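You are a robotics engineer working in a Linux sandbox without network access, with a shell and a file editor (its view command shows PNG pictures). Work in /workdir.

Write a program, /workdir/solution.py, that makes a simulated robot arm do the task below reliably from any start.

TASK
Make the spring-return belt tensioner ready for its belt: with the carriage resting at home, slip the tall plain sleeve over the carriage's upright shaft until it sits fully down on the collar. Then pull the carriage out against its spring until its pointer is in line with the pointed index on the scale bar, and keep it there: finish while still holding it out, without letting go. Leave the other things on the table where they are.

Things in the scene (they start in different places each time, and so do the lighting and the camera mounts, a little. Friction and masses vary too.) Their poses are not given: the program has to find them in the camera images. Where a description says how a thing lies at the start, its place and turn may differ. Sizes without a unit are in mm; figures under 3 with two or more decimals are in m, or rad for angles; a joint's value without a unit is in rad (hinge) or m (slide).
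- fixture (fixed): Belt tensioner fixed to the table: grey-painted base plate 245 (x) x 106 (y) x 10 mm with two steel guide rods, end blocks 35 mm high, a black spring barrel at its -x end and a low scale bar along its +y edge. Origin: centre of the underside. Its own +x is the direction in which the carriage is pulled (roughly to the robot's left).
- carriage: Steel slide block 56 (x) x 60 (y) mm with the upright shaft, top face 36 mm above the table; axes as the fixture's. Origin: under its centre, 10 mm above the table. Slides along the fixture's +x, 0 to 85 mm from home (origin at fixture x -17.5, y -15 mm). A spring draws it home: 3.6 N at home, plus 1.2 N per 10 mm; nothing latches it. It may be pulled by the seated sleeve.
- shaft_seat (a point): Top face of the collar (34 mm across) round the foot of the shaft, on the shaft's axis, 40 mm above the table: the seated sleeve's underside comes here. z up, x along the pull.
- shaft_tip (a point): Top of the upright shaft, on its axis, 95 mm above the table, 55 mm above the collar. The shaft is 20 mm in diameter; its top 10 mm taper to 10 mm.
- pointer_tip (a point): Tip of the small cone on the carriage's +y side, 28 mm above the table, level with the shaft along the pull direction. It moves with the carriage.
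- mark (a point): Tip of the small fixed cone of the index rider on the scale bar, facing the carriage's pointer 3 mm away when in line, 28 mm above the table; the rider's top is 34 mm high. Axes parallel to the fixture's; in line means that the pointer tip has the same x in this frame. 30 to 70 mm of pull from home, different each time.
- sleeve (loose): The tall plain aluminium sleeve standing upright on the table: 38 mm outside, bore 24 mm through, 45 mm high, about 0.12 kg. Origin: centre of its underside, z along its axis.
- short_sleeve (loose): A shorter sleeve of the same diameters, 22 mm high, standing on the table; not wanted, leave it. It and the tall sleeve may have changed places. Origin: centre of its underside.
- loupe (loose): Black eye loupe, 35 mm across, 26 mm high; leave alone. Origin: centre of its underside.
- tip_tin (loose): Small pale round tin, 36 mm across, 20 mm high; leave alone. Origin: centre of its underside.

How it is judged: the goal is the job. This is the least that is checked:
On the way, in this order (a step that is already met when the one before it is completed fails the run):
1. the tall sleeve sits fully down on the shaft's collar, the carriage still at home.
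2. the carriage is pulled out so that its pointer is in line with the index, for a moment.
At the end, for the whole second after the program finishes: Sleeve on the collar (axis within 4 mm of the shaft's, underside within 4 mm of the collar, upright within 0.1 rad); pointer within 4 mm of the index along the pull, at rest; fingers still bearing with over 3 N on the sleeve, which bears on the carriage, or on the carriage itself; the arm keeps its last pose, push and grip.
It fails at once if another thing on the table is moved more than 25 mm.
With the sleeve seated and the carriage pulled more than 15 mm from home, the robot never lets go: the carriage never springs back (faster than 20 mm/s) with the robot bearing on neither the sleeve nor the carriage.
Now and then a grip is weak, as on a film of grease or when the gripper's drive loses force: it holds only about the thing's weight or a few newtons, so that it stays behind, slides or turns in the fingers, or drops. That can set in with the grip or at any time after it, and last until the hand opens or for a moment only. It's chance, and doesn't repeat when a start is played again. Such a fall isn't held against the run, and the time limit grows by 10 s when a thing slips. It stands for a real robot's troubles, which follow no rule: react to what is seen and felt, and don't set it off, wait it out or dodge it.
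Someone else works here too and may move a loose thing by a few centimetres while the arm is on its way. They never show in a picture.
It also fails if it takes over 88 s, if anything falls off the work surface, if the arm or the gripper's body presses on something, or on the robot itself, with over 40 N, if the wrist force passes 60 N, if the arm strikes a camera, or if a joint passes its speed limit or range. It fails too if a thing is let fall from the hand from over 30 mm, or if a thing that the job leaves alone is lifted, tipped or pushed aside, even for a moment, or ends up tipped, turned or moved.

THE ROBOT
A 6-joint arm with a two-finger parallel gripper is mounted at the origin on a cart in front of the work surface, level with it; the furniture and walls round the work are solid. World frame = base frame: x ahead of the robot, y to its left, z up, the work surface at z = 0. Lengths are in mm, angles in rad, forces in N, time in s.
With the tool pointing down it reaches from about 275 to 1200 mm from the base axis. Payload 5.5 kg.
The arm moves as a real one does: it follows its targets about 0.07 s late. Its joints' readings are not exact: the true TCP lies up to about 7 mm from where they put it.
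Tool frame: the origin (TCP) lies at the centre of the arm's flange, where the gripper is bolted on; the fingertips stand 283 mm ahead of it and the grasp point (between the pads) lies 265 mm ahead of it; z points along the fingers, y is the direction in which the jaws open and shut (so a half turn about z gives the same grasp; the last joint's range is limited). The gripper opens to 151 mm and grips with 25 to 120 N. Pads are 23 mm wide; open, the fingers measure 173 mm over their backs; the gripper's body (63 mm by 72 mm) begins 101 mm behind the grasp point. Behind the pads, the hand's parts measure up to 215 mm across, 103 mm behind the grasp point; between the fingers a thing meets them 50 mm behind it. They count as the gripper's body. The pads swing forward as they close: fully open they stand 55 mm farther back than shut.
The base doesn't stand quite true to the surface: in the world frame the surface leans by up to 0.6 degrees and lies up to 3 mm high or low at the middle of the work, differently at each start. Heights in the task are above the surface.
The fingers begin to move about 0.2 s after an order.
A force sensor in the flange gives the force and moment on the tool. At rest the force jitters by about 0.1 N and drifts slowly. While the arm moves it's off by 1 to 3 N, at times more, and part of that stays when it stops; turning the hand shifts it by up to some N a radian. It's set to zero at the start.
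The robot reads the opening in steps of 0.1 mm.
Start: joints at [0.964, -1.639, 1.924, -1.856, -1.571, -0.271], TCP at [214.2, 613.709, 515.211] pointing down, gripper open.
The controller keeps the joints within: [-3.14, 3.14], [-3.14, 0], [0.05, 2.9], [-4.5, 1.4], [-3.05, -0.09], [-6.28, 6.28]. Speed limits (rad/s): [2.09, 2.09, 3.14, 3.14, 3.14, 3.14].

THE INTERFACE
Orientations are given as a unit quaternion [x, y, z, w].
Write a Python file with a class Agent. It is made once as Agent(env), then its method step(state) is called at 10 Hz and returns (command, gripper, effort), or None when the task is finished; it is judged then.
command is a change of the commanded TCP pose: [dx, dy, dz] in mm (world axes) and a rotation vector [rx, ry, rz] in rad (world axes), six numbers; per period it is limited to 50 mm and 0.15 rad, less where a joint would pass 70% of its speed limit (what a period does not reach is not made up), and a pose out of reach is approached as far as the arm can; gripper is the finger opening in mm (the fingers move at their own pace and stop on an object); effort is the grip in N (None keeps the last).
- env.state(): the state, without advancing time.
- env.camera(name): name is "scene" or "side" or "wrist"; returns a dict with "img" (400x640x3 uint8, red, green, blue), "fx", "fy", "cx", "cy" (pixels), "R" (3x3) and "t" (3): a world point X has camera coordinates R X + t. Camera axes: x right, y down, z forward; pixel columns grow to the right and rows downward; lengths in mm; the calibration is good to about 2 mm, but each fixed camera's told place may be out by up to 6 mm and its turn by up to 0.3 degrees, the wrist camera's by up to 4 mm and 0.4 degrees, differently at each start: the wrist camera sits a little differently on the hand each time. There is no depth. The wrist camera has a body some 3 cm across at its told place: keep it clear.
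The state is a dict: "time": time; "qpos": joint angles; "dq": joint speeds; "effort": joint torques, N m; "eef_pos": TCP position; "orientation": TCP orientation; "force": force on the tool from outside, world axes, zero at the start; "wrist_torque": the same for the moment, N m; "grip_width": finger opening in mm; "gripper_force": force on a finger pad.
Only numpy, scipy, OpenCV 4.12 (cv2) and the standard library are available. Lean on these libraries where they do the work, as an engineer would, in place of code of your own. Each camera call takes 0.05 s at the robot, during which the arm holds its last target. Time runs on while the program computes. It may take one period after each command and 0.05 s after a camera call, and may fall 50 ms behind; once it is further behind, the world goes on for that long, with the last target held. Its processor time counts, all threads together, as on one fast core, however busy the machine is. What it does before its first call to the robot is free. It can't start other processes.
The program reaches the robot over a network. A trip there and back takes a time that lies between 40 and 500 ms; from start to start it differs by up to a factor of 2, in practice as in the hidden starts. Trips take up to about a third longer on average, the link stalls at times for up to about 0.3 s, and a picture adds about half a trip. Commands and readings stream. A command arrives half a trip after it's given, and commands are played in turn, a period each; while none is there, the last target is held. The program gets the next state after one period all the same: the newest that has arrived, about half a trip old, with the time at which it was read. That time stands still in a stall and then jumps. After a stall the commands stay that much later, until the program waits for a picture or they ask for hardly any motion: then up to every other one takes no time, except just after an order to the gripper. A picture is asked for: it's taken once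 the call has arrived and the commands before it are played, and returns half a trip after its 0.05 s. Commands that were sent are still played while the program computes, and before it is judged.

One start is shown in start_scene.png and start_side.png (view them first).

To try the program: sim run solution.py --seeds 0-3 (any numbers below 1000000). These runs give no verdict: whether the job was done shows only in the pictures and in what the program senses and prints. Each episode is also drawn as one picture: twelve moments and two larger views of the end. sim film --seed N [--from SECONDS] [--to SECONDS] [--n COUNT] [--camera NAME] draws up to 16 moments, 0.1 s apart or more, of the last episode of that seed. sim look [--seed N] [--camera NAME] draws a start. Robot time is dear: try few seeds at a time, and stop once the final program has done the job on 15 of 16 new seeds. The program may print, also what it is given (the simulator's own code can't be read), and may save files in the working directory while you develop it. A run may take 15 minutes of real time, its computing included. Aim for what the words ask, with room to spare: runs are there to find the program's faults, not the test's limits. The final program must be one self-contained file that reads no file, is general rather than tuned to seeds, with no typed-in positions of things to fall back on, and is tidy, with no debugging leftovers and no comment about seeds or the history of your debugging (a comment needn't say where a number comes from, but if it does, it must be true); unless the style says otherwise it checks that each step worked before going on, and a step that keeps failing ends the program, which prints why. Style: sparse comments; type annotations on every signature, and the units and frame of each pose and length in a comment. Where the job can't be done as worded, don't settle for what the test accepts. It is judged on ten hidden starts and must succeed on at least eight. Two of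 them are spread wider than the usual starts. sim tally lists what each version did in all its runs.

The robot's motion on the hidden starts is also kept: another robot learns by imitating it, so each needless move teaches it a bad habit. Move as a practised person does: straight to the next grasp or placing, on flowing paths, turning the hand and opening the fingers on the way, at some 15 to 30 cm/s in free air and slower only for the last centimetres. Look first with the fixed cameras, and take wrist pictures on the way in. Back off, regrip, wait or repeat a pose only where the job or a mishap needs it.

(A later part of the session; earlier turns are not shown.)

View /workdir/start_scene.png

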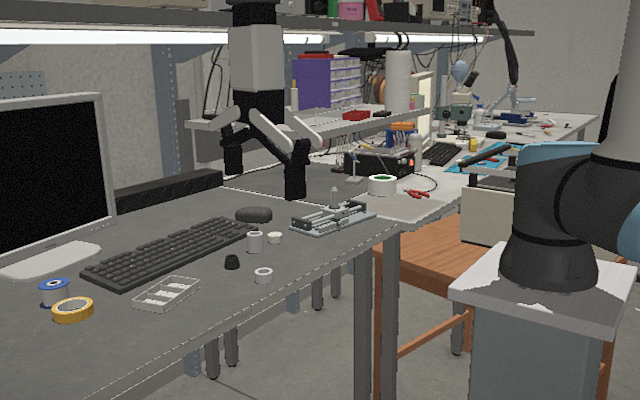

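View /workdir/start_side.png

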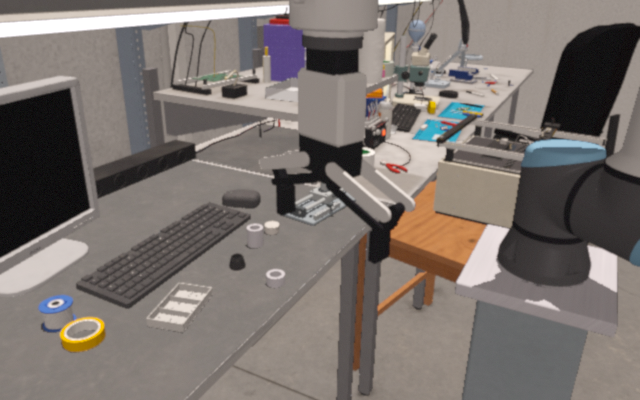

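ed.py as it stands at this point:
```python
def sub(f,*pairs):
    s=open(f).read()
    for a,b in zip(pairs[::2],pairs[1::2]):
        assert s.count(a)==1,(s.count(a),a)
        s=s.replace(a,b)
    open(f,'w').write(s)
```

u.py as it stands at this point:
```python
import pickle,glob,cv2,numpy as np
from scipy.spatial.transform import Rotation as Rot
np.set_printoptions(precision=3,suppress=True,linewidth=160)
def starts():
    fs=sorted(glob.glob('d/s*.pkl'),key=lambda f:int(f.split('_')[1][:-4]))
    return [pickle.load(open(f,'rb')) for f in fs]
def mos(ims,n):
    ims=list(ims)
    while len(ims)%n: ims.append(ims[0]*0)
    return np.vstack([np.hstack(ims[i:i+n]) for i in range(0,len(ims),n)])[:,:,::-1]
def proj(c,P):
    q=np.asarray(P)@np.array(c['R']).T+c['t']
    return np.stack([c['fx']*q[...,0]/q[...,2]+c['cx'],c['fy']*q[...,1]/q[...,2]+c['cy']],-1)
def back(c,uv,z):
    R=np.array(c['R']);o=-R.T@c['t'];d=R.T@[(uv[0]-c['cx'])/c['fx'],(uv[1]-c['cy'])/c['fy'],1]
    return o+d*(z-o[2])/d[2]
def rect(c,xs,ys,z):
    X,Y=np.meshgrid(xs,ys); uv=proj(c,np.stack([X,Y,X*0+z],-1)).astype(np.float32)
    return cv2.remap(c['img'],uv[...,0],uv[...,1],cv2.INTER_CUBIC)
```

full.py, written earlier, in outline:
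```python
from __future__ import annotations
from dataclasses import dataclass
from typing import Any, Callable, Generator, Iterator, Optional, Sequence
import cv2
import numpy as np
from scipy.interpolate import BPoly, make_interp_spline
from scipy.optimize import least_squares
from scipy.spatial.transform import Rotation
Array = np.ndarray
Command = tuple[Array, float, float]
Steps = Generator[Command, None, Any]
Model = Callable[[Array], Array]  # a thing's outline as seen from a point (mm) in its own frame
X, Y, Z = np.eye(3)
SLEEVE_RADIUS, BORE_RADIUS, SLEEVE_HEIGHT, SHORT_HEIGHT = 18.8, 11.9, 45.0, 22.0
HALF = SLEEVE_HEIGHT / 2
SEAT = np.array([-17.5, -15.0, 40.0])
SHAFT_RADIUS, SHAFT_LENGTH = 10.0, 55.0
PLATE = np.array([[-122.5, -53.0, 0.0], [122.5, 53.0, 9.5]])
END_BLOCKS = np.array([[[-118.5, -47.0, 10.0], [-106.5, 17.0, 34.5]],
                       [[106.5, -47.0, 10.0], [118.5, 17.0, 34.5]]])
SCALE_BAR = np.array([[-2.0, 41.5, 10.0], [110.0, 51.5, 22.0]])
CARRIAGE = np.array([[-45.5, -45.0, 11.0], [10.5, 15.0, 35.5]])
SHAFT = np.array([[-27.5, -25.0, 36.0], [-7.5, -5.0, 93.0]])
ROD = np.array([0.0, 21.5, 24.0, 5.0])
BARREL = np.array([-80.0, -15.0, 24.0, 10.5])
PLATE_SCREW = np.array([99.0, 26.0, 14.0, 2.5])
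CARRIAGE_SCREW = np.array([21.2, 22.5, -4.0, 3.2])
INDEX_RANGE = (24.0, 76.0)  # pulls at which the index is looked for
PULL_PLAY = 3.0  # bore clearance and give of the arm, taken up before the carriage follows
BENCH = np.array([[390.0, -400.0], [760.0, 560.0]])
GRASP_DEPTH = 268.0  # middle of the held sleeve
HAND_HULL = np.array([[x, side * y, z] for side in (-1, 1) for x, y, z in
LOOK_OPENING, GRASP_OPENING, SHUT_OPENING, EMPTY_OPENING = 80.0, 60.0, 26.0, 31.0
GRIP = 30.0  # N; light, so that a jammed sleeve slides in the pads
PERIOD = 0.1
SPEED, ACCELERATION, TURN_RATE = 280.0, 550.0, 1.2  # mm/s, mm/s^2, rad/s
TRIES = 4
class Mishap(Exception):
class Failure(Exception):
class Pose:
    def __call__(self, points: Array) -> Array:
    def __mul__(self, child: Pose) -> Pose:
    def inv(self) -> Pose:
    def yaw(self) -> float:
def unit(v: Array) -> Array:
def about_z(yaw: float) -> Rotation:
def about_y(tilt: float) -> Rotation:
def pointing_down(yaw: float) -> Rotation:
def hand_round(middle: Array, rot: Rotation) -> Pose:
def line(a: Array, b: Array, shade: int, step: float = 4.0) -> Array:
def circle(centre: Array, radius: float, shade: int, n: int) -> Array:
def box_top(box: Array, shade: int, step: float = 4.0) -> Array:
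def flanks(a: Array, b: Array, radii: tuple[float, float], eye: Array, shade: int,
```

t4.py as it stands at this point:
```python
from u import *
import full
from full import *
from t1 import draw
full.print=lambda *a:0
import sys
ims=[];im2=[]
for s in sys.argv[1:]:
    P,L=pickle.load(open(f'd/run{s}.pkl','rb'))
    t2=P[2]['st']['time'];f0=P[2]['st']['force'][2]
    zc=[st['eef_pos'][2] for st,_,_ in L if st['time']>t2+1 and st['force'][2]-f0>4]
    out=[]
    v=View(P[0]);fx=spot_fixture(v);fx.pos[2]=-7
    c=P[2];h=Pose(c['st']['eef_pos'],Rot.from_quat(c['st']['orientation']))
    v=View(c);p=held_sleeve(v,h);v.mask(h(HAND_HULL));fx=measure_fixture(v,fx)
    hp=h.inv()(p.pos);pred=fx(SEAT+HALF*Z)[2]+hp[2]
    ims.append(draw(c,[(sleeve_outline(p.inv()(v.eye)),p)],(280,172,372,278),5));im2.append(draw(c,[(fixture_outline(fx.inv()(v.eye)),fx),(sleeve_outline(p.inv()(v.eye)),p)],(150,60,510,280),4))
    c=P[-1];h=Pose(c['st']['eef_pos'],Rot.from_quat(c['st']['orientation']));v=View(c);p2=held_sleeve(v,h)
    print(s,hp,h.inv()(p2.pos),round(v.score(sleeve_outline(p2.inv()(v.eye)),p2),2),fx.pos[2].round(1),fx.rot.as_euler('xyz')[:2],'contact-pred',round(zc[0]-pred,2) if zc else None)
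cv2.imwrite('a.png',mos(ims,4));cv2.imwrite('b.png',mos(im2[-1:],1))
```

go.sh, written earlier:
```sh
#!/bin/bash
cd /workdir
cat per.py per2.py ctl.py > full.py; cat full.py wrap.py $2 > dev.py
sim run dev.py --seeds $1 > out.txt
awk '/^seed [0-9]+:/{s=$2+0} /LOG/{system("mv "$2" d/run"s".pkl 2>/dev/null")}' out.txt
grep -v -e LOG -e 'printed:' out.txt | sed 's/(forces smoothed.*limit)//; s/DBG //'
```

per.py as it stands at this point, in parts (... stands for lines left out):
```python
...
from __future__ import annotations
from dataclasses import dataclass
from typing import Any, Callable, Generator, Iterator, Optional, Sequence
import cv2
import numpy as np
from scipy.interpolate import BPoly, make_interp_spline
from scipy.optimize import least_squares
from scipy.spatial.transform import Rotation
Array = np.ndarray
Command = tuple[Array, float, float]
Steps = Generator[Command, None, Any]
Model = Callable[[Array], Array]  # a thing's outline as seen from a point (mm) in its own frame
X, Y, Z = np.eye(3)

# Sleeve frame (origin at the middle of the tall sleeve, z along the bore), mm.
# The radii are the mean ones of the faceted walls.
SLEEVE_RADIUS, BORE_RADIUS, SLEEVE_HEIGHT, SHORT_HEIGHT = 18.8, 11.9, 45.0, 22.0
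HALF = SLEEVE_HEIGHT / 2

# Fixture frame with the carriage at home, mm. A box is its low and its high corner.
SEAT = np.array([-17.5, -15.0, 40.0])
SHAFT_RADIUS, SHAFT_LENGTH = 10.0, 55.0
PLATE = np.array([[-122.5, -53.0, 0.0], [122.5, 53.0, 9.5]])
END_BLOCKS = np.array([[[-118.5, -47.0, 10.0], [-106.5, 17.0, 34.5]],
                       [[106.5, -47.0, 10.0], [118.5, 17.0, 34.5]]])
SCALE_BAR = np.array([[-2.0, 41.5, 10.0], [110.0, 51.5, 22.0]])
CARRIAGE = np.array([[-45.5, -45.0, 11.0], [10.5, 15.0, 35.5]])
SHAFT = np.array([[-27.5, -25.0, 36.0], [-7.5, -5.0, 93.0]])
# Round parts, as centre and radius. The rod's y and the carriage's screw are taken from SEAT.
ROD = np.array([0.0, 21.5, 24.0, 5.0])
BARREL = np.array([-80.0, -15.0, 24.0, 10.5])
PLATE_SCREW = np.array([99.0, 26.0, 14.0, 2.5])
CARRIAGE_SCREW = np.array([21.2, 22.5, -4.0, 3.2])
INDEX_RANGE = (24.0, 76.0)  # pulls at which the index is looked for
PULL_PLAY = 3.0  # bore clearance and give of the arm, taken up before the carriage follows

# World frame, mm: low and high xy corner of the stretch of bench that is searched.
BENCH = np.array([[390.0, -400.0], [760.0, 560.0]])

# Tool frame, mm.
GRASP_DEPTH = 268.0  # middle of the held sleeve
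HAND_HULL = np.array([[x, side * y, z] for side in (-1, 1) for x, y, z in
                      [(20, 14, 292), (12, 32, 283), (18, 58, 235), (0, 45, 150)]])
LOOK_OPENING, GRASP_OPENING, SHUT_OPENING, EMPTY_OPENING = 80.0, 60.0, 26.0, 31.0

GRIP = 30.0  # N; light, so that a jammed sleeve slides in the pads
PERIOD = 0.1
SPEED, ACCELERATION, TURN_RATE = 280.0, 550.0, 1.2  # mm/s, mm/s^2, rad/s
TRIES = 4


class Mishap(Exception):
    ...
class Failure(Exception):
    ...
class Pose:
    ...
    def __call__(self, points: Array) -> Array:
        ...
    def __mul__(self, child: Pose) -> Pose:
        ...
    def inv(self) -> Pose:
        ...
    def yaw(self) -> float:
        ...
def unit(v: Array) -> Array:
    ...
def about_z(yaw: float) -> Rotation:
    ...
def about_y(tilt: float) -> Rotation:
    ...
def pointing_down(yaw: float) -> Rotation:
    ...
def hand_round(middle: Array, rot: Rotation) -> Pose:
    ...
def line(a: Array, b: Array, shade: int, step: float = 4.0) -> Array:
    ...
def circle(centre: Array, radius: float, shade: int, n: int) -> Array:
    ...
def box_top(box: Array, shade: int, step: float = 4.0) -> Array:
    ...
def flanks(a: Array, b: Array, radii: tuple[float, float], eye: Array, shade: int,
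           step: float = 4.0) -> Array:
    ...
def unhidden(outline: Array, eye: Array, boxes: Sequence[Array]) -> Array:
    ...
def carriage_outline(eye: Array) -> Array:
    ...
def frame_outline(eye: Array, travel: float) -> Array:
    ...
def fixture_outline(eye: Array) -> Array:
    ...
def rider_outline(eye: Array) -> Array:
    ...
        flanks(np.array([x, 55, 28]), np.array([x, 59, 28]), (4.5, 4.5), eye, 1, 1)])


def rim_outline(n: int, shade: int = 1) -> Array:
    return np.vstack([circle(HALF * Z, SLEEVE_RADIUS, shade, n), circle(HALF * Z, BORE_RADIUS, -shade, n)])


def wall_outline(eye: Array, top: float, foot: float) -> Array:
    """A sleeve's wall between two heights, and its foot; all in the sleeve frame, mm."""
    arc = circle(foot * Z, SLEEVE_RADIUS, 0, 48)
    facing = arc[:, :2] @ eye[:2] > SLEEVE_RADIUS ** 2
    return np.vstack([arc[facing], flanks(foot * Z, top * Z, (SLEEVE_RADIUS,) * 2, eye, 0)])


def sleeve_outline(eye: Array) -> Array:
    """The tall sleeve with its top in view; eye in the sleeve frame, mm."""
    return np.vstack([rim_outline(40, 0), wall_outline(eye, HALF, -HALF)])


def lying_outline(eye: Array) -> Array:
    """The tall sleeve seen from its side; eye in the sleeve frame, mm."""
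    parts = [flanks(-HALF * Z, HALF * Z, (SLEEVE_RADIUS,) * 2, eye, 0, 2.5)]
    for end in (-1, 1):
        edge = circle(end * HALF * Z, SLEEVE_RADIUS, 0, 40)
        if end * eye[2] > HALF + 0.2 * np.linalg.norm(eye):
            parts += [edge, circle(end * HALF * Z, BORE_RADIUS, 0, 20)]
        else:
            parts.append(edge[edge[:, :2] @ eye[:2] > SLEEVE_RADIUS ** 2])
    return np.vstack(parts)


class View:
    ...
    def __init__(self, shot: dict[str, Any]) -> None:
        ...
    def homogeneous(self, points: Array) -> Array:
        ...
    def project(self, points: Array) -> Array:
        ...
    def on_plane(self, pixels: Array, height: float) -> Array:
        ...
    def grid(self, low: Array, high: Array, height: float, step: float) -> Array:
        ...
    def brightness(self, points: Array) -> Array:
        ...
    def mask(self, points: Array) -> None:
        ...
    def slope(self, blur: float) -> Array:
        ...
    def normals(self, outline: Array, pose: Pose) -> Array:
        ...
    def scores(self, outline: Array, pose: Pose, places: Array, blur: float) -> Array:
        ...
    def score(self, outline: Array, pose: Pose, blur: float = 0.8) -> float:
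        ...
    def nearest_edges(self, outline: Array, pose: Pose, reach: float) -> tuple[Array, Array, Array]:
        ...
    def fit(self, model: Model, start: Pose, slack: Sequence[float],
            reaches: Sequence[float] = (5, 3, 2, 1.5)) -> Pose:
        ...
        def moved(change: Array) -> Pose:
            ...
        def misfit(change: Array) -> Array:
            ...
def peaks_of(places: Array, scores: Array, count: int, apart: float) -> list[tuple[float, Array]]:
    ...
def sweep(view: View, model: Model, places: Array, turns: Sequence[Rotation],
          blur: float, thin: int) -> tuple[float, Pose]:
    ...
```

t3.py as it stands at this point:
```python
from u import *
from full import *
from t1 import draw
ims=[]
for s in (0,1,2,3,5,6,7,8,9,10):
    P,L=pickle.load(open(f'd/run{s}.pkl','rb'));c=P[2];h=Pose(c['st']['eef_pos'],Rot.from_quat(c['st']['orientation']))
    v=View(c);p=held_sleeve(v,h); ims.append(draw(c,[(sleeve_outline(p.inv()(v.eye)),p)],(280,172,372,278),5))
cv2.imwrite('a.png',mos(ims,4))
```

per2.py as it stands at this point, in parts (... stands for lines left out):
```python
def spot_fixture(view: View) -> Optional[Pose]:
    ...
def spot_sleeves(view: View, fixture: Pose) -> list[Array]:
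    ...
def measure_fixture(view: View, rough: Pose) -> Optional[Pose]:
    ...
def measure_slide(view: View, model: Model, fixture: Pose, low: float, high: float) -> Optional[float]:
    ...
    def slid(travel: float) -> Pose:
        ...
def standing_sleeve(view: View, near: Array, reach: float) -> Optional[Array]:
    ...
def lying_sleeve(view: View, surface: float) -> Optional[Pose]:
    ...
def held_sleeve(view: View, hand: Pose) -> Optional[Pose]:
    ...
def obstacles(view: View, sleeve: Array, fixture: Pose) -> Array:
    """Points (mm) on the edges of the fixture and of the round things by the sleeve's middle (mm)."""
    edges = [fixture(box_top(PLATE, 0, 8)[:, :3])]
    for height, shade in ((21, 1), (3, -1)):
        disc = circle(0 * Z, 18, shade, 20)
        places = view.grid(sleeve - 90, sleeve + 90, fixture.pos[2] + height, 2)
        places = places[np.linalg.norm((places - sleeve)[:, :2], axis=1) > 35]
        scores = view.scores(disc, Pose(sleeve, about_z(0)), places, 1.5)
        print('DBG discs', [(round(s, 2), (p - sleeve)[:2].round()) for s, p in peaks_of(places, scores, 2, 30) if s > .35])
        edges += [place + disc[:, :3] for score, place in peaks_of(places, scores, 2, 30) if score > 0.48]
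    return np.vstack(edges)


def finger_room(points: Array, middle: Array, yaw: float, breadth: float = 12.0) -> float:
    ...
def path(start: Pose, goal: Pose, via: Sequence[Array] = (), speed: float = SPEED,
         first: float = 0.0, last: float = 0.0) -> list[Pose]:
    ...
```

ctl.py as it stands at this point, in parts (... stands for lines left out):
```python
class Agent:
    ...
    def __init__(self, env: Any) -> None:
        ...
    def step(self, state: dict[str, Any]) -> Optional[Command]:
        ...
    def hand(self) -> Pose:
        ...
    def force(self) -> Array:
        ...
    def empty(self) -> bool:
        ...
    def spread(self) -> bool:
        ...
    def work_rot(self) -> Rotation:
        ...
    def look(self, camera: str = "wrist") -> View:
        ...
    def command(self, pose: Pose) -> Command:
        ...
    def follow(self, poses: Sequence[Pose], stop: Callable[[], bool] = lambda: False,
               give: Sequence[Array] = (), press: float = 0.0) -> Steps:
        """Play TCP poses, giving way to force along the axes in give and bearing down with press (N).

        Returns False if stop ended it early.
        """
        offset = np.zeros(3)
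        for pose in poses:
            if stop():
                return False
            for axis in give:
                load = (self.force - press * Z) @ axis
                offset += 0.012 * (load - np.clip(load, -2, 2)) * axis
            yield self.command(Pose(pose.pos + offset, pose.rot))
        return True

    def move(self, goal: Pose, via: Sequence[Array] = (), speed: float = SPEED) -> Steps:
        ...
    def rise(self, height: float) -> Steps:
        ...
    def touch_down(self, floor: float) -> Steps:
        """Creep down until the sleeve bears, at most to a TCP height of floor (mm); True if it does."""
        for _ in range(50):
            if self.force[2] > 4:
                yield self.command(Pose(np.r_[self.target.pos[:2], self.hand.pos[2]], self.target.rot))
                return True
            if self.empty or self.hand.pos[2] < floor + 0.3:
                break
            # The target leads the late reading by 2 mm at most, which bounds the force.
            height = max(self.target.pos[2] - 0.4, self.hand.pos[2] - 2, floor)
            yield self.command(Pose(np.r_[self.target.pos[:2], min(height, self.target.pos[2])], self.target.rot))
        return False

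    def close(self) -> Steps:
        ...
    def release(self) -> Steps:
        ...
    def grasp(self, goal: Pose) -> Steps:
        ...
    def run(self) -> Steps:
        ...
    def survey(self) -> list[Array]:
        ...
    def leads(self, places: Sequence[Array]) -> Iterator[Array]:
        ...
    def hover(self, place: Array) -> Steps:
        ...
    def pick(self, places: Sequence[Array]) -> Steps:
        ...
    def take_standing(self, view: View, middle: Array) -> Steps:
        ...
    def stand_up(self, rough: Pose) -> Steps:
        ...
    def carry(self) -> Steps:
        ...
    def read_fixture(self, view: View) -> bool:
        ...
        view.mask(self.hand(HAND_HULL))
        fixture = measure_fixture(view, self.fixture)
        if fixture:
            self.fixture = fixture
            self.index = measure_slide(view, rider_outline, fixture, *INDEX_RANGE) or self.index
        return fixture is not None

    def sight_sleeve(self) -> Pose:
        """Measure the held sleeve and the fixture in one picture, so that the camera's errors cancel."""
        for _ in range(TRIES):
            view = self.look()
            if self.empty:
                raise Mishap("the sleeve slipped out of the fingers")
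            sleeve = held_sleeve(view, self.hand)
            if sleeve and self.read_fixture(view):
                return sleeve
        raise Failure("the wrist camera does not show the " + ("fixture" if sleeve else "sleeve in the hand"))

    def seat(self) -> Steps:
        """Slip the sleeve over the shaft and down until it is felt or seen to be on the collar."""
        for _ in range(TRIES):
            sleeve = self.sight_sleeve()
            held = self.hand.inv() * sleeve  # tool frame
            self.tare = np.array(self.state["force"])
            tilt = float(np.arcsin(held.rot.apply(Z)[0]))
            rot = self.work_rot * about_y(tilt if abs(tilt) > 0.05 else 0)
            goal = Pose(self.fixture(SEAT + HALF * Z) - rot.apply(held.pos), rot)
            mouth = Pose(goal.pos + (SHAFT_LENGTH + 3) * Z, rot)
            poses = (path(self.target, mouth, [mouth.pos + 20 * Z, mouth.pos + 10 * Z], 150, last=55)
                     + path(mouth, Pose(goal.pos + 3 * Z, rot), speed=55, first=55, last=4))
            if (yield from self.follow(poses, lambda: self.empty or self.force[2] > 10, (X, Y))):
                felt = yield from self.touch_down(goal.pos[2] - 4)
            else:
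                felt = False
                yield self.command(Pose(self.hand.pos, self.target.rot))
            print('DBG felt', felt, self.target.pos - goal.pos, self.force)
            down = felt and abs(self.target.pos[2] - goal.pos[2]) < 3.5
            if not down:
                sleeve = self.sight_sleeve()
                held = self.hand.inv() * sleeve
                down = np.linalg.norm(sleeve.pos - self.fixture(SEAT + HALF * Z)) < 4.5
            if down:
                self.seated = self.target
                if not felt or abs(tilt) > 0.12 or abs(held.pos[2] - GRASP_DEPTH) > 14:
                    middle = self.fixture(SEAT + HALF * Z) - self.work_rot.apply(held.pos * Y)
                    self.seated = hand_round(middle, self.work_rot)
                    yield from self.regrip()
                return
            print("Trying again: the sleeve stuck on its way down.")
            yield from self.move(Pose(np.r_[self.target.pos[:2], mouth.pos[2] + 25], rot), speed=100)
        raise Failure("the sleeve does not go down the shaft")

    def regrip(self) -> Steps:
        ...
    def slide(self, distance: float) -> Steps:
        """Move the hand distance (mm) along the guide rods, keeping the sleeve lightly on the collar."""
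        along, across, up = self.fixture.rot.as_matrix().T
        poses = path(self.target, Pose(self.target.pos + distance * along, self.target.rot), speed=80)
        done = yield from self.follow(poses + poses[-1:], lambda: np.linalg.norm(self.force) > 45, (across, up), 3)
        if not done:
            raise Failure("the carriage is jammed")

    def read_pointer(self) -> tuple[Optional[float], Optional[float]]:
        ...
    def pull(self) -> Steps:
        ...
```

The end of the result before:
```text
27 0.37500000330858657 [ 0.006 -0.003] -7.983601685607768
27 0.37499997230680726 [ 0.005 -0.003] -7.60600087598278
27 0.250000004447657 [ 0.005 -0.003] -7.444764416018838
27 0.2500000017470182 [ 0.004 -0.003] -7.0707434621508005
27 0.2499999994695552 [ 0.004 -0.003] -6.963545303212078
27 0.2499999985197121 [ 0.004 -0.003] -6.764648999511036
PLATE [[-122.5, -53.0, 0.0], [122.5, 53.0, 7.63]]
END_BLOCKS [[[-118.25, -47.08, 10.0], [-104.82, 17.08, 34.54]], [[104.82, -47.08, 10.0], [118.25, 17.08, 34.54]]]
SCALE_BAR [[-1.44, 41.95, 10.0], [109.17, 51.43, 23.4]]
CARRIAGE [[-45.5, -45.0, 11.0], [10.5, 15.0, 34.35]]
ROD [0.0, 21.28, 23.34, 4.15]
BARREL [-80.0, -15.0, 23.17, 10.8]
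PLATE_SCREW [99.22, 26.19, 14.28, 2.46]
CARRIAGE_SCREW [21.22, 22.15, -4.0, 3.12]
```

```bash
cd /workdir; python3 - <<'E'
from ed import sub
sub('per.py','53.0, 9.5]','53.0, 8.0]','[[[-118.5, -47.0, 10.0], [-106.5,','[[[-118.3, -47.0, 10.0], [-104.8,','[[106.5, -47.0, 10.0], [118.5,','[[104.8, -47.0, 10.0], [118.3,',
'[[-2.0, 41.5, 10.0], [110.0, 51.5, 22.0]]','[[-1.5, 42.0, 10.0], [109.2, 51.5, 23.5]]','15.0, 35.5]','15.0, 34.5]','[0.0, 21.5, 24.0, 5.0]','[0.0, 21.3, 23.3, 4.2]','24.0, 10.5]','23.2, 10.8]','[99.0, 26.0, 14.0,','[99.2, 26.2, 14.3,','[21.2, 22.5, -4.0, 3.2]','[21.2, 22.2, -4.0, 3.1]',
'its high corner.','its high corner;\n# the sizes are those of the edges as they show in pictures, chamfers allowed for.')
E
cat per.py per2.py ctl.py > full.py
cat > t6.py <<'E'
from u import *
import full,sys,time
from full import *
full.print=lambda *a:0
cv2.setNumThreads(1)
def H(c): return Pose(c['st']['eef_pos'],Rot.from_quat(c['st']['orientation']))
M={'all':sleeve_outline,'rim':lambda e:rim_outline(64,0),
 'noflank':lambda e:(lambda o:o[abs(o[:,5])<.5])(sleeve_outline(e)),
 'nofinger':lambda e:(lambda o:o[(abs(o[:,5])<.5)&(abs(o[:,1])<15)])(np.vstack([sleeve_outline(e),rim_outline(36,0)]))}
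R=[];print(list(M))
for s in sys.argv[1:]:
    P,L=pickle.load(open(f'd/run{s}.pkl','rb'))
    t2=P[2]['st']['time'];f0=P[2]['st']['force'][2]
    zc=[st['eef_pos'][2] for st,_,_ in L if st['time']>t2+1.5 and st['force'][2]-f0>4][0]
    r=spot_fixture(View(P[0]));c=P[2];h=H(c);v=View(c);p=held_sleeve(v,h)
    hs=[h.inv()(v.fit(m,Pose(p.pos,h.rot*pointing_down(0)),[5,5,5,.005,.01,1e-3],(2,1.5,1.5)).pos) for m in M.values()]
    v.mask(h(HAND_HULL));zs=[]
    for z in (-17,3,-7):
        r.pos[2]=z;t=time.time();fx=measure_fixture(v,r);zs.append(fx.pos[2])
    e=[zc-fx(SEAT+HALF*Z)[2]-a[2] for a in hs];R.append(e)
    print(s,np.array(zs),np.array(e),round(time.time()-t,2))
print(np.mean(R,0),np.std(R,0))
E
OMP_NUM_THREADS=1 python3 t6.py 0 1 2 3 5 6 7 8 9 10 11
```

```text
['all', 'rim', 'noflank', 'nofinger']
0 [-3.237 -3.04  -3.171] [ 1.463  0.212 -0.055 -0.456] 0.15
1 [-6.615 -6.624 -6.622] [2.057 0.691 0.262 1.37 ] 0.15
2 [-9.283 -9.296 -9.398] [0.953 0.729 0.185 0.634] 0.14
3 [-8.299 -8.3   -8.299] [ 2.265  1.024  0.483 -0.639] 0.15
5 [-9.755 -9.709 -9.755] [2.672 1.378 1.587 2.76 ] 0.16
6 [-3.315 -2.452 -2.331] [ 0.637  0.337 -0.048  0.433] 0.17
7 [-5.047 -4.974 -4.962] [ 0.628  0.283 -0.322  0.315] 0.13
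8 [-6.272 -6.182 -6.133] [1.74  0.472 0.216 2.22 ] 0.14
9 [-6.579 -6.557 -6.545] [ 0.318 -0.971 -0.769  0.838] 0.14
10 [-8.067 -8.128 -8.165] [3.901 3.706 3.316 3.636] 0.14
11 [-9.642 -9.269 -9.463] [ 1.065 -0.038 -0.372  0.129] 0.14
[1.609 0.711 0.407 1.022] [1.016 1.109 1.083 1.286]
```

```bash
cd /workdir; python3 t4.py 5 10; cat > t7.py <<'E'
from u import *
import full,sys,time
from full import *
full.print=lambda *a:0
def H(c): return Pose(c['st']['eef_pos'],Rot.from_quat(c['st']['orientation']))
nf=lambda e:(lambda o:o[abs(o[:,5])<.5])(sleeve_outline(e))
for s in sys.argv[1:]:
    P,L=pickle.load(open(f'd/run{s}.pkl','rb'))
    r=spot_fixture(View(P[0]));c=P[2];h=H(c);v=View(c);p=held_sleeve(v,h);p=v.fit(nf,p,[5,5,5,.005,.01,1e-3],(2,1.5,1.5));hz=h.inv()(p.pos)[2]
    v.mask(h(HAND_HULL));fx=measure_fixture(v,r);d=measure_slide(v,rider_outline,fx,24,76)
    c=P[-1];h=H(c);v=View(c);p=held_sleeve(v,h);p=v.fit(nf,p,[5,5,5,.005,.01,1e-3],(2,1.5,1.5));v.mask(h(HAND_HULL));f2=v.fit(lambda e:frame_outline(e,d),fx,[3,3,3,.005,.005,.01],(3,2,1.5))
    m=standing_sleeve(View(P[1]),np.r_[H(P[1]).pos[:2],22.5]);zg=min(st['eef_pos'][2] for st,_,_ in L)
    print(s,np.array([fx.pos[2],f2.pos[2]]),'held',np.array([zg-m[2],hz,h.inv()(p.pos)[2]]),f2.inv()(p.pos)-SEAT-HALF*Z-d*X)
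E
python3 t7.py 0 1 2 3 5 6 7 8 9 10 11
```

View /workdir/b.png

```text
5 [  2.384   3.239 262.748] [  2.772   1.198 261.538] 1.16 -9.8 [ 0.005 -0.008] contact-pred 2.44
10 [  2.508  -0.455 261.773] [  2.87   -2.456 262.371] 1.01 -8.2 [ 0.002 -0.002] contact-pred 3.72
Traceback (most recent call last):
  File "/workdir/t7.py", line 12, in <module>
    m=standing_sleeve(View(P[1]),np.r_[H(P[1]).pos[:2],22.5]);zg=min(st['eef_pos'][2] for st,_,_ in L)
TypeError: standing_sleeve() missing 1 required positional argument: 'reach'
```

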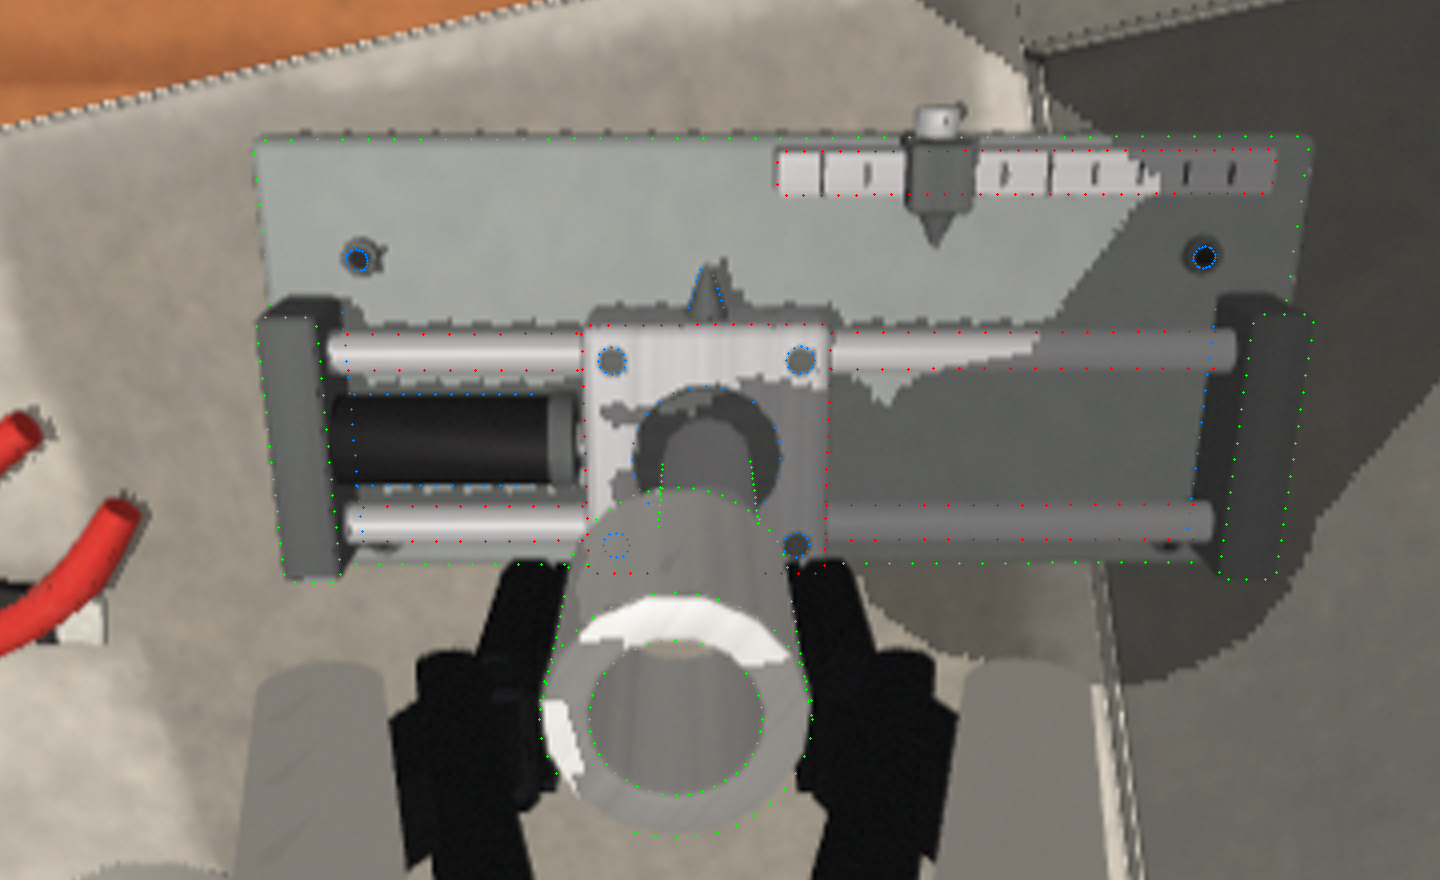

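```bash
cd /workdir; sed -i 's/22.5\]);zg/22.5],140);zg/' t7.py; python3 t7.py 0 1 2 3 5 6 7 8 9 10 11; sed -i 's/0.06 \*\* 2/0.025 ** 2/' full.py;  OMP_NUM_THREADS=1 python3 t6.py 0 1 2 3 5 6 7 8 9 10 11
```

```text
0 [-3.072 -2.517] held [265.166 266.101 265.716] [0.989 0.756 0.557]
1 [-6.67  -6.241] held [265.307 264.669 262.989] [1.097 0.876 2.188]
2 [-9.254 -9.251] held [265.676 263.392 262.726] [ 1.235 -0.49   1.023]
3 [-8.33  -8.267] held [265.287 264.978 263.561] [1.277 0.882 2.352]
5 [-9.67  -9.316] held [266.377 263.538 261.935] [0.922 0.826 3.512]
6 [-2.404 -1.827] held [264.751 264.715 264.328] [1.672 0.478 0.68 ]
7 [-4.995 -5.005] held [265.546 265.701 263.52 ] [0.658 1.317 2.808]
8 [-6.15  -6.153] held [264.996 265.189 263.665] [1.189 1.308 2.439]
9 [-6.541 -6.339] held [265.605 265.759 264.657] [ 1.865 -0.039  0.911]
10 [-8.118 -7.488] held [265.464 262.039 262.576] [2.03  1.132 3.504]
11 [-9.618 -9.562] held [267.934 267.652 266.469] [1.995 0.19  2.153]
['all', 'rim', 'noflank', 'nofinger']
0 [-3.226 -3.051 -3.111] [1.607 0.586 0.393 0.573] 0.13
1 [-6.626 -6.641 -6.525] [ 1.187  0.382 -0.167  0.93 ] 0.13
2 [-9.298 -9.296 -9.46 ] [0.753 0.809 0.032 0.645] 0.13
3 [-8.248 -8.285 -8.254] [1.86  1.134 0.172 0.009] 0.13
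5 [-9.852 -9.724 -9.732] [1.689 0.581 0.655 2.207] 0.14
6 [-2.873 -2.561 -2.449] [ 0.803  0.363 -0.061  0.598] 0.13
7 [-5.104 -4.957 -4.942] [ 0.423  0.653 -0.321  0.214] 0.13
8 [-6.296 -6.164 -6.119] [ 0.863 -0.052 -0.323  1.549] 0.13
9 [-6.583 -6.586 -6.578] [ 0.196 -0.861 -0.49   0.907] 0.13
10 [-8.195 -8.215 -8.265] [3.627 3.801 3.071 3.57 ] 0.13
11 [-9.68  -9.11  -9.361] [ 0.529 -0.24  -0.652 -0.121] 0.13
[1.231 0.651 0.21  1.007] [0.917 1.125 0.975 1.032]
```

```bash
cd /workdir; python3 - <<'E'
from ed import sub
s=open('per.py').read()
a=s.index('def wall_outline');b=s.index('def lying_outline')
s=s[:a]+'''def near_arc(eye: Array, height: float) -> Array:
    """The part of a sleeve's girth at this height that faces eye; both in the sleeve frame, mm."""
    girth = circle(height * Z, SLEEVE_RADIUS, 0, 48)
    return girth[girth[:, :2] @ eye[:2] > SLEEVE_RADIUS ** 2]


def wall_outline(eye: Array, top: float, foot: float) -> Array:
    """A sleeve's wall between two heights, and its foot; all in the sleeve frame, mm."""
    return np.vstack([near_arc(eye, foot), flanks(foot * Z, top * Z, (SLEEVE_RADIUS,) * 2, eye, 0)])


def sleeve_outline(eye: Array) -> Array:
    """Rim and foot of the tall sleeve; eye in the sleeve frame, mm."""
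    return np.vstack([rim_outline(48, 0), near_arc(eye, -HALF)])


'''+s[b:]
open('per.py','w').write(s)
sub('per.py','0.06 ** 2','0.03 ** 2','''        edge = circle(end * HALF * Z, SLEEVE_RADIUS, 0, 40)
''','','parts += [edge, circle','parts += [circle(end * HALF * Z, SLEEVE_RADIUS, 0, 40), circle','edge[edge[:, :2] @ eye[:2] > SLEEVE_RADIUS ** 2]','near_arc(eye, end * HALF)',
'GRIP = 30.0  # N; light, so that a jammed sleeve slides in the pads','GRIP = 50.0  # N','PULL_PLAY = 3.0','PULL_PLAY = 2.8')
sub('per2.py','score > 0.48]','score > 0.68]','if s > .35','if s > .55')
sub('ctl.py','''                offset += 0.012 * (load - np.clip(load, -2, 2)) * axis''','''                offset += 0.012 * np.clip(load - np.clip(load, -2, 2), -5, 5) * axis''','(across, up), 3)','(across, up), 6)',
'''        for _ in range(50):
''','''        start = self.target.pos[2]
        for _ in range(80):
''','''by 2 mm at most''','by 1.1 mm at most','self.target.pos[2] - 0.4, self.hand.pos[2] - 2, floor','self.target.pos[2] - 0.27, min(self.hand.pos[2], start) - 1.1, floor',
'''            sleeve = self.sight_sleeve()
            held = self.hand.inv() * sleeve  # tool frame
''','''            held, sight = self.sight_sleeve()
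            if GRASP_DEPTH - 5 < held.pos[2] < GRASP_DEPTH:
                # The grasp tells the depth of a sleeve that has not slid better than the picture does.
                held.pos += sight * (GRASP_DEPTH - held.pos[2]) / sight[2]
''','''                sleeve = self.sight_sleeve()
                held = self.hand.inv() * sleeve
                down = np.linalg.norm(sleeve.pos - self.fixture(SEAT + HALF * Z)) < 4.5
''','''                held, _ = self.sight_sleeve()
                miss = self.hand(held.pos) - self.fixture(SEAT + HALF * Z)
                down = np.abs(miss).max() < 4.5
''','''    def sight_sleeve(self) -> Pose:
        """Measure the held sleeve and the fixture in one picture, so that the camera's errors cancel."""''','''    def sight_sleeve(self) -> tuple[Pose, Array]:
        """Measure the held sleeve and the fixture in one picture, so that the camera's errors cancel.

        Returns the sleeve's pose and the line of sight to it (mm), both in the tool frame.
        """''','''                return sleeve
''','''                held = self.hand.inv() * sleeve
                return held, held.pos - self.hand.inv()(view.eye)
''','goal.pos + 3 * Z','goal.pos + 2.5 * Z','last=4)','last=3)')
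E
./go.sh 4,12-18 | grep -v -e drawn -e places -e spot
```

```text
seed 4: ran (14.74 s, 0.66 s of it while the program computed)
  peaks : {'wrist_N': 13.14, 'joint_speed': 0.4}
    look scene 0.275 150.82399999999998 0.0 [-0.003 -0.086 -0.123]
    look wrist 3.625 79.968 0.0 [4.979 0.079 0.412]
    rim 0.85 [0.91, 0.91] [533.665 173.317  14.614]
    discs [(0.93, array([ 81., -33.])), (0.6, array([ 78., -74.]))]
    discs [(0.55, array([24., 32.]))]
    turn 0.0 57
    look wrist 7.6167 36.992 50.7 [-0.578 -0.224 -2.175]
    held 1.03 [  0.132   2.053 268.561] [ 0.    -0.004  0.   ]
    fixture 0.76 [539.617 -56.725  -6.714] [0.008 0.006 1.334]
    rider_outline 0.73 0.25 54.82
    felt True [ 0.     0.    -0.901] [-1.21   0.707  8.036]
    look wrist 12.5083 36.992 51.3 [ -0.47  -10.254   4.074]
    held 1.11 [ -0.041  -0.132 267.86 ] [ 0.002 -0.005  0.   ]
    rider_outline 0.71 0.19 54.86
    carriage_outline 0.77 0.21 52.96
    pull 1.9067173309119028 -0.03297400308064624
    look wrist 13.275 36.992 51.3 [ -1.299 -10.573   3.574]
    held 1.11 [ -0.119  -0.088 267.973] [ 0.002 -0.004  0.   ]
    rider_outline 0.71 0.24 54.89
    carriage_outline 0.76 0.21 54.85
    pull 0.044020607014601865 -0.07325785589043932
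    Holding the pointer 0.0 mm from the index, against 11 N.
seed 12: ran (16.34 s, 0.67 s of it while the program computed)
  peaks : {'wrist_N': 16.62, 'joint_speed': 0.41}
    look scene 0.3667 150.82399999999998 0.0 [ 0.027 -0.222 -0.085]
    look wrist 3.875 79.968 0.0 [ 1.459 -0.649 -0.229]
    rim 0.92 [0.93, 0.92] [610.068 324.816  17.129]
    rim 0.44 [0.58, 0.19] [742.354 292.581  27.77 ]
    rim 0.43 [0.3, 0.21] [733.978 451.865  21.143]
    discs []
    discs [(0.78, array([ 28., -72.]))]
    turn 0.0 20
    look wrist 8.3833 36.992 50.8 [-0.29   0.14  -1.602]
    held 1.14 [ -0.476   1.618 268.465] [ 0.001  0.005 -0.   ]
    fixture 0.84 [559.218   5.998  -2.982] [0.    0.004 1.389]
    rider_outline 0.81 0.25 44.56
    felt True [ 0.     0.    -0.699] [-1.191  0.412  7.242]
    look wrist 13.8083 36.992 51.1 [-0.66  -9.003  1.416]
    held 1.2 [ -0.455  -0.412 267.779] [ 0.002  0.006 -0.   ]
    rider_outline 0.71 0.15 44.65
    carriage_outline 0.8 0.34 42.74
    pull 1.9104539880281095 -0.14822863571500022
    look wrist 14.725 36.992 51.1 [-1.076 -9.909  2.062]
    held 1.2 [ -0.491  -0.385 267.852] [ 0.002  0.006 -0.   ]
    rider_outline 0.71 0.14 44.56
    carriage_outline 0.8 0.32 44.52
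    pull 0.039072679787182096 -0.41848554185655473
    Holding the pointer 0.0 mm from the index, against 10 N.
seed 13: ran (14.43 s, 0.59 s of it while the program computed)
  peaks : {'wrist_N': 12.42, 'joint_speed': 0.48}; upsets: ['sleeve was moved 32 mm at 2.2 s']
    look scene 0.3667 150.82399999999998 0.0 [-0.045 -0.048  0.248]
    look wrist 3.5 79.968 0.0 [ 2.797 -2.318  0.499]
    rim 0.82 [0.84, 0.84] [438.791 232.706  18.503]
    rim 0.81 [0.9, 0.9] [499.925 379.975  -3.379]
    discs []
    discs [(0.57, array([ -5., -44.]))]
    turn 0.0 130
    look wrist 8.0 36.448 50.6 [-0.208  0.386 -1.517]
    held 0.77 [  0.612   4.284 267.619] [-0.001 -0.007 -0.   ]
    fixture 0.82 [508.616 -48.76   -4.631] [ 0.008 -0.004  1.437]
    rider_outline 0.78 0.1 33.08
    felt True [ 0.    0.   -0.11] [-1.021  0.301  7.967]
    look wrist 12.9083 36.448 50.9 [-1.101 -8.16   0.199]
    held 0.86 [  0.79    2.297 266.421] [ 0.    -0.008  0.   ]
    rider_outline 0.75 0.18 33.18
    carriage_outline 0.77 0.24 31.99
    pull 1.1894495683481345 1.7567710316983494
    Holding the pointer 1.2 mm from the index, against 8 N.
seed 14: ran (35.68 s, 1.82 s of it while the program computed)
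  peaks : {'wrist_N': 12.91, 'joint_speed': 0.53}
    look scene 0.25 150.82399999999998 0.0 [-0.047  0.031 -0.013]
    look wrist 3.2083 79.968 0.0 [0.459 0.583 0.018]
    rim 0.82 [0.88, 0.83] [456.879 246.141  14.995]
    rim 0.48 [0.46, 0.42] [488.203 378.437  21.101]
    discs []
    discs []
    turn 0.0 450
    look wrist 9.175 32.775999999999996 50.9 [ 0.014 -0.022 -0.185]
    held 0.82 [-15.793   2.771 298.825] [ 0.     0.008 -0.   ]
    fixture 0.72 [ 549.516 -245.298   -5.65 ] [-0.002  0.002  1.8  ]
    rider_outline 0.79 0.25 56.35
    felt False [ 0.  0. -4.] [-1.144  1.027 -0.03 ]
    look wrist 13.8583 32.775999999999996 50.9 [-0.898  0.8    0.526]
    held 0.9 [-17.156   1.208 301.246] [ 0.     0.024 -0.   ]
    fixture 0.69 [ 549.195 -245.071   -4.863] [ 0.001 -0.001  1.8  ]
    rider_outline 0.62 0.22 56.56
    Trying again: the sleeve stuck on its way down.
    look wrist 15.5 32.775999999999996 50.9 [ 0.018 -0.205 -0.203]
    held 0.85 [-11.968   1.169 294.746] [-0.001 -0.028 -0.   ]
    fixture 0.72 [ 549.429 -245.026   -6.045] [-0.003  0.     1.801]
    rider_outline 0.77 0.27 56.45
    felt False [ 0.  0. -4.] [-8.596 -1.782  2.367]
    look wrist 20.1417 32.775999999999996 51.2 [-8.539 -1.643  2.217]
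    held 1.04 [-18.185   1.424 302.983] [-0.     0.037  0.   ]
    fixture 0.7 [ 549.52  -244.966   -5.24 ] [ 0.    -0.     1.799]
    rider_outline 0.63 0.2 56.58
    Trying again: the sleeve stuck on its way down.
    look wrist 21.85 32.775999999999996 51.2 [-0.094 -0.111  0.154]
    held 0.79 [-15.629   1.108 300.4  ] [ 0.    0.01 -0.  ]
    fixture 0.71 [ 549.382 -244.967   -5.587] [-0.003  0.001  1.8  ]
    rider_outline 0.78 0.28 56.44
    felt False [ 0.  0. -4.] [-0.786  0.159  0.352]
    look wrist 26.5167 32.775999999999996 51.2 [-0.809  0.49  -0.322]
    held 1.03 [-18.302   1.252 302.644] [ 0.     0.045 -0.   ]
    fixture 0.68 [ 549.422 -245.044   -5.199] [-0.001 -0.     1.8  ]
    rider_outline 0.62 0.2 56.47
    Trying again: the sleeve stuck on its way down.
    look wrist 28.1917 32.775999999999996 51.2 [-0.628  0.209 -0.729]
    held 0.81 [-12.977   1.176 296.594] [-0.001 -0.024 -0.   ]
    fixture 0.71 [ 549.382 -245.062   -5.582] [-0.001  0.001  1.801]
    rider_outline 0.76 0.28 56.37
    felt False [ 0.  0. -4.] [-0.931  0.265  1.07 ]
    look wrist 32.8667 32.775999999999996 51.2 [-0.996  0.196  0.784]
    held 1.03 [-17.156   1.334 301.3  ] [-0.     0.024  0.   ]
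    fixture 0.7 [ 549.287 -245.038   -5.021] [-0.001 -0.001  1.8  ]
    rider_outline 0.62 0.22 56.46
    Trying again: the sleeve stuck on its way down.
    Stopped: the sleeve does not go down the shaft.
seed 15: ran (16.57 s, 0.64 s of it while the program computed)
  peaks : {'wrist_N': 12.93, 'joint_speed': 0.4}
    look scene 0.375 150.82399999999998 0.0 [0.133 0.091 0.077]
    look wrist 3.7167 79.968 0.0 [-3.617 -0.479  0.661]
    rim 0.86 [0.91, 0.92] [620.879 294.216  16.213]
    rim 0.68 [0.93, 0.94] [528.849 340.32   -6.068]
    discs [(0.83, array([-90.,  47.])), (0.69, array([-51.,  39.]))]
    discs []
    turn 0.0 30
    look wrist 8.2 35.088 50.7 [ 0.776  0.034 -1.258]
    held 1.07 [ -0.814  -1.61  267.809] [0.    0.001 0.   ]
    fixture 0.84 [535.182  19.198  -6.471] [-0.    -0.003  1.308]
    rider_outline 0.7 0.18 53.22
    felt True [ 0.     0.    -1.244] [-0.519  1.267  7.217]
    look wrist 14.0583 35.088 51.5 [ -4.224 -10.007   5.47 ]
    held 1.17 [ -0.231  -3.702 266.899] [ 0.001  0.003 -0.   ]
    rider_outline 0.7 0.1 53.55
    carriage_outline 0.76 0.32 51.45
    pull 2.100745900468894 -0.11199994014134518
    look wrist 15.0083 35.088 51.5 [ -4.168 -10.583   6.   ]
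    held 1.18 [ -0.124  -3.711 266.571] [ 0.001  0.006 -0.   ]
    rider_outline 0.7 0.11 53.54
    carriage_outline 0.77 0.3 53.45
    pull 0.08902059884292157 0.24342960600885277
    Holding the pointer 0.1 mm from the index, against 11 N.
seed 16: ran (14.5 s, 0.63 s of it while the program computed)
  peaks : {'wrist_N': 10.74, 'joint_speed': 0.47}; upsets: ['sleeve was moved 20 mm at 2.0 s']
    look scene 0.2667 150.82399999999998 0.0 [-0.111 -0.028  0.041]
    look wrist 3.1667 79.968 0.0 [2.847 3.213 0.684]
    rim 0.92 [0.93, 0.94] [526.8   253.258  17.835]
    rim 0.68 [0.91, 0.93] [478.997 374.216  -2.821]
    discs []
    discs [(0.58, array([-43., -24.]))]
    turn 0.0 252
    look wrist 7.4917 36.448 50.7 [-0.442  1.389 -2.311]
    held 0.82 [  0.762   1.56  266.874] [0. 0. 0.]
    fixture 0.78 [ 519.341 -170.456   -1.175] [ 0.    -0.001  1.491]
    rider_outline 0.8 0.09 55.48
    felt True [ 0.    -0.001 -1.109] [-1.367  0.132  7.27 ]
    look wrist 12.325 36.448 51.2 [ -0.291 -10.768   0.664]
    held 0.94 [  1.256  -0.426 266.081] [ 0.001 -0.002  0.   ]
    rider_outline 0.72 0.04 55.44
    carriage_outline 0.77 0.26 53.71
    pull 1.7305968083623497 0.7049159128348705
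    look wrist 13.0417 36.448 51.4 [ -0.74  -11.795   1.941]
    held 0.95 [  1.237  -0.407 266.213] [ 0.001 -0.002  0.   ]
    rider_outline 0.73 0.03 55.49
    carriage_outline 0.77 0.26 55.32
    pull 0.1638482223075215 0.4778907310874274
    Holding the pointer 0.2 mm from the index, against 12 N.
seed 17: ran (14.97 s, 0.57 s of it while the program computed)
  peaks : {'wrist_N': 13.89, 'joint_speed': 0.46}
    look scene 0.3167 150.82399999999998 0.0 [0.229 0.056 0.11 ]
    look wrist 3.525 79.968 0.0 [-0.826 -2.485  0.841]
    rim 0.88 [0.86, 0.89] [491.04  202.553  20.759]
    discs []
    discs []
    turn 0.0 194
    look wrist 7.9833 36.856 50.6 [-0.911  0.881 -1.024]
    held 1.08 [ -0.387   1.718 268.925] [-0.001  0.005  0.   ]
    fixture 0.79 [ 525.596 -157.856   -4.928] [ 0.004 -0.007  1.499]
    rider_outline 0.73 0.13 38.81
    felt True [ 0.     0.    -0.109] [-0.65  -0.468  8.128]
    look wrist 12.7667 36.856 51.0 [ 0.129 -9.143  0.447]
    held 1.04 [ -0.003  -0.352 267.938] [ 0.    -0.002  0.   ]
    rider_outline 0.72 0.23 38.84
    carriage_outline 0.76 0.23 37.51
    pull 1.3237530169658243 1.1745350488237918
    look wrist 13.4333 36.856 51.1 [ -0.28  -10.      0.565]
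    held 1.04 [  0.105  -0.411 267.753] [ 0.    -0.002  0.   ]
    rider_outline 0.72 0.24 38.84
    carriage_outline 0.76 0.23 38.73
    pull 0.10747327784822858 1.5350165904397244
    Holding the pointer 0.1 mm from the index, against 10 N.
seed 18: ran (15.36 s, 0.64 s of it while the program computed)
  peaks : {'wrist_N': 15.37, 'joint_speed': 0.44}; upsets: ['sleeve was moved 35 mm at 2.5 s']
    look scene 0.325 150.82399999999998 0.0 [ 0.347 -0.066 -0.105]
    look wrist 3.6333 79.968 0.0 [ 1.132 -3.316  0.617]
    rim 0.77 [0.8, 0.75] [515.194 246.633  22.448]
    discs []
    discs []
    turn 0.0 189
    look wrist 7.9917 35.496 50.5 [ 0.016  0.548 -1.468]
    held 0.67 [ -0.939   2.734 270.112] [-0.     0.008  0.   ]
    fixture 0.79 [ 508.126 -117.391   -2.262] [ 0.003 -0.003  1.327]
    rider_outline 0.81 0.11 69.37
    felt True [0.    0.    0.157] [-0.321  0.039  5.846]
    look wrist 12.9833 35.496 51.6 [ -6.077 -11.528   5.829]
    held 0.79 [ -0.271   0.573 269.194] [ 0.001 -0.009  0.   ]
    rider_outline 0.76 0.08 69.34
    carriage_outline 0.75 0.15 67.7
    pull 1.6375953012030635 1.0015998286833252
    look wrist 13.8583 35.496 51.5 [ -6.186 -12.253   5.439]
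    held 0.79 [ -0.184   0.59  268.933] [ 0.001 -0.007  0.   ]
    rider_outline 0.76 0.09 69.44
    carriage_outline 0.75 0.15 69.29
    pull 0.15046865230776518 1.1492177848075684
    Holding the pointer 0.2 mm from the index, against 13 N.
8 run
```

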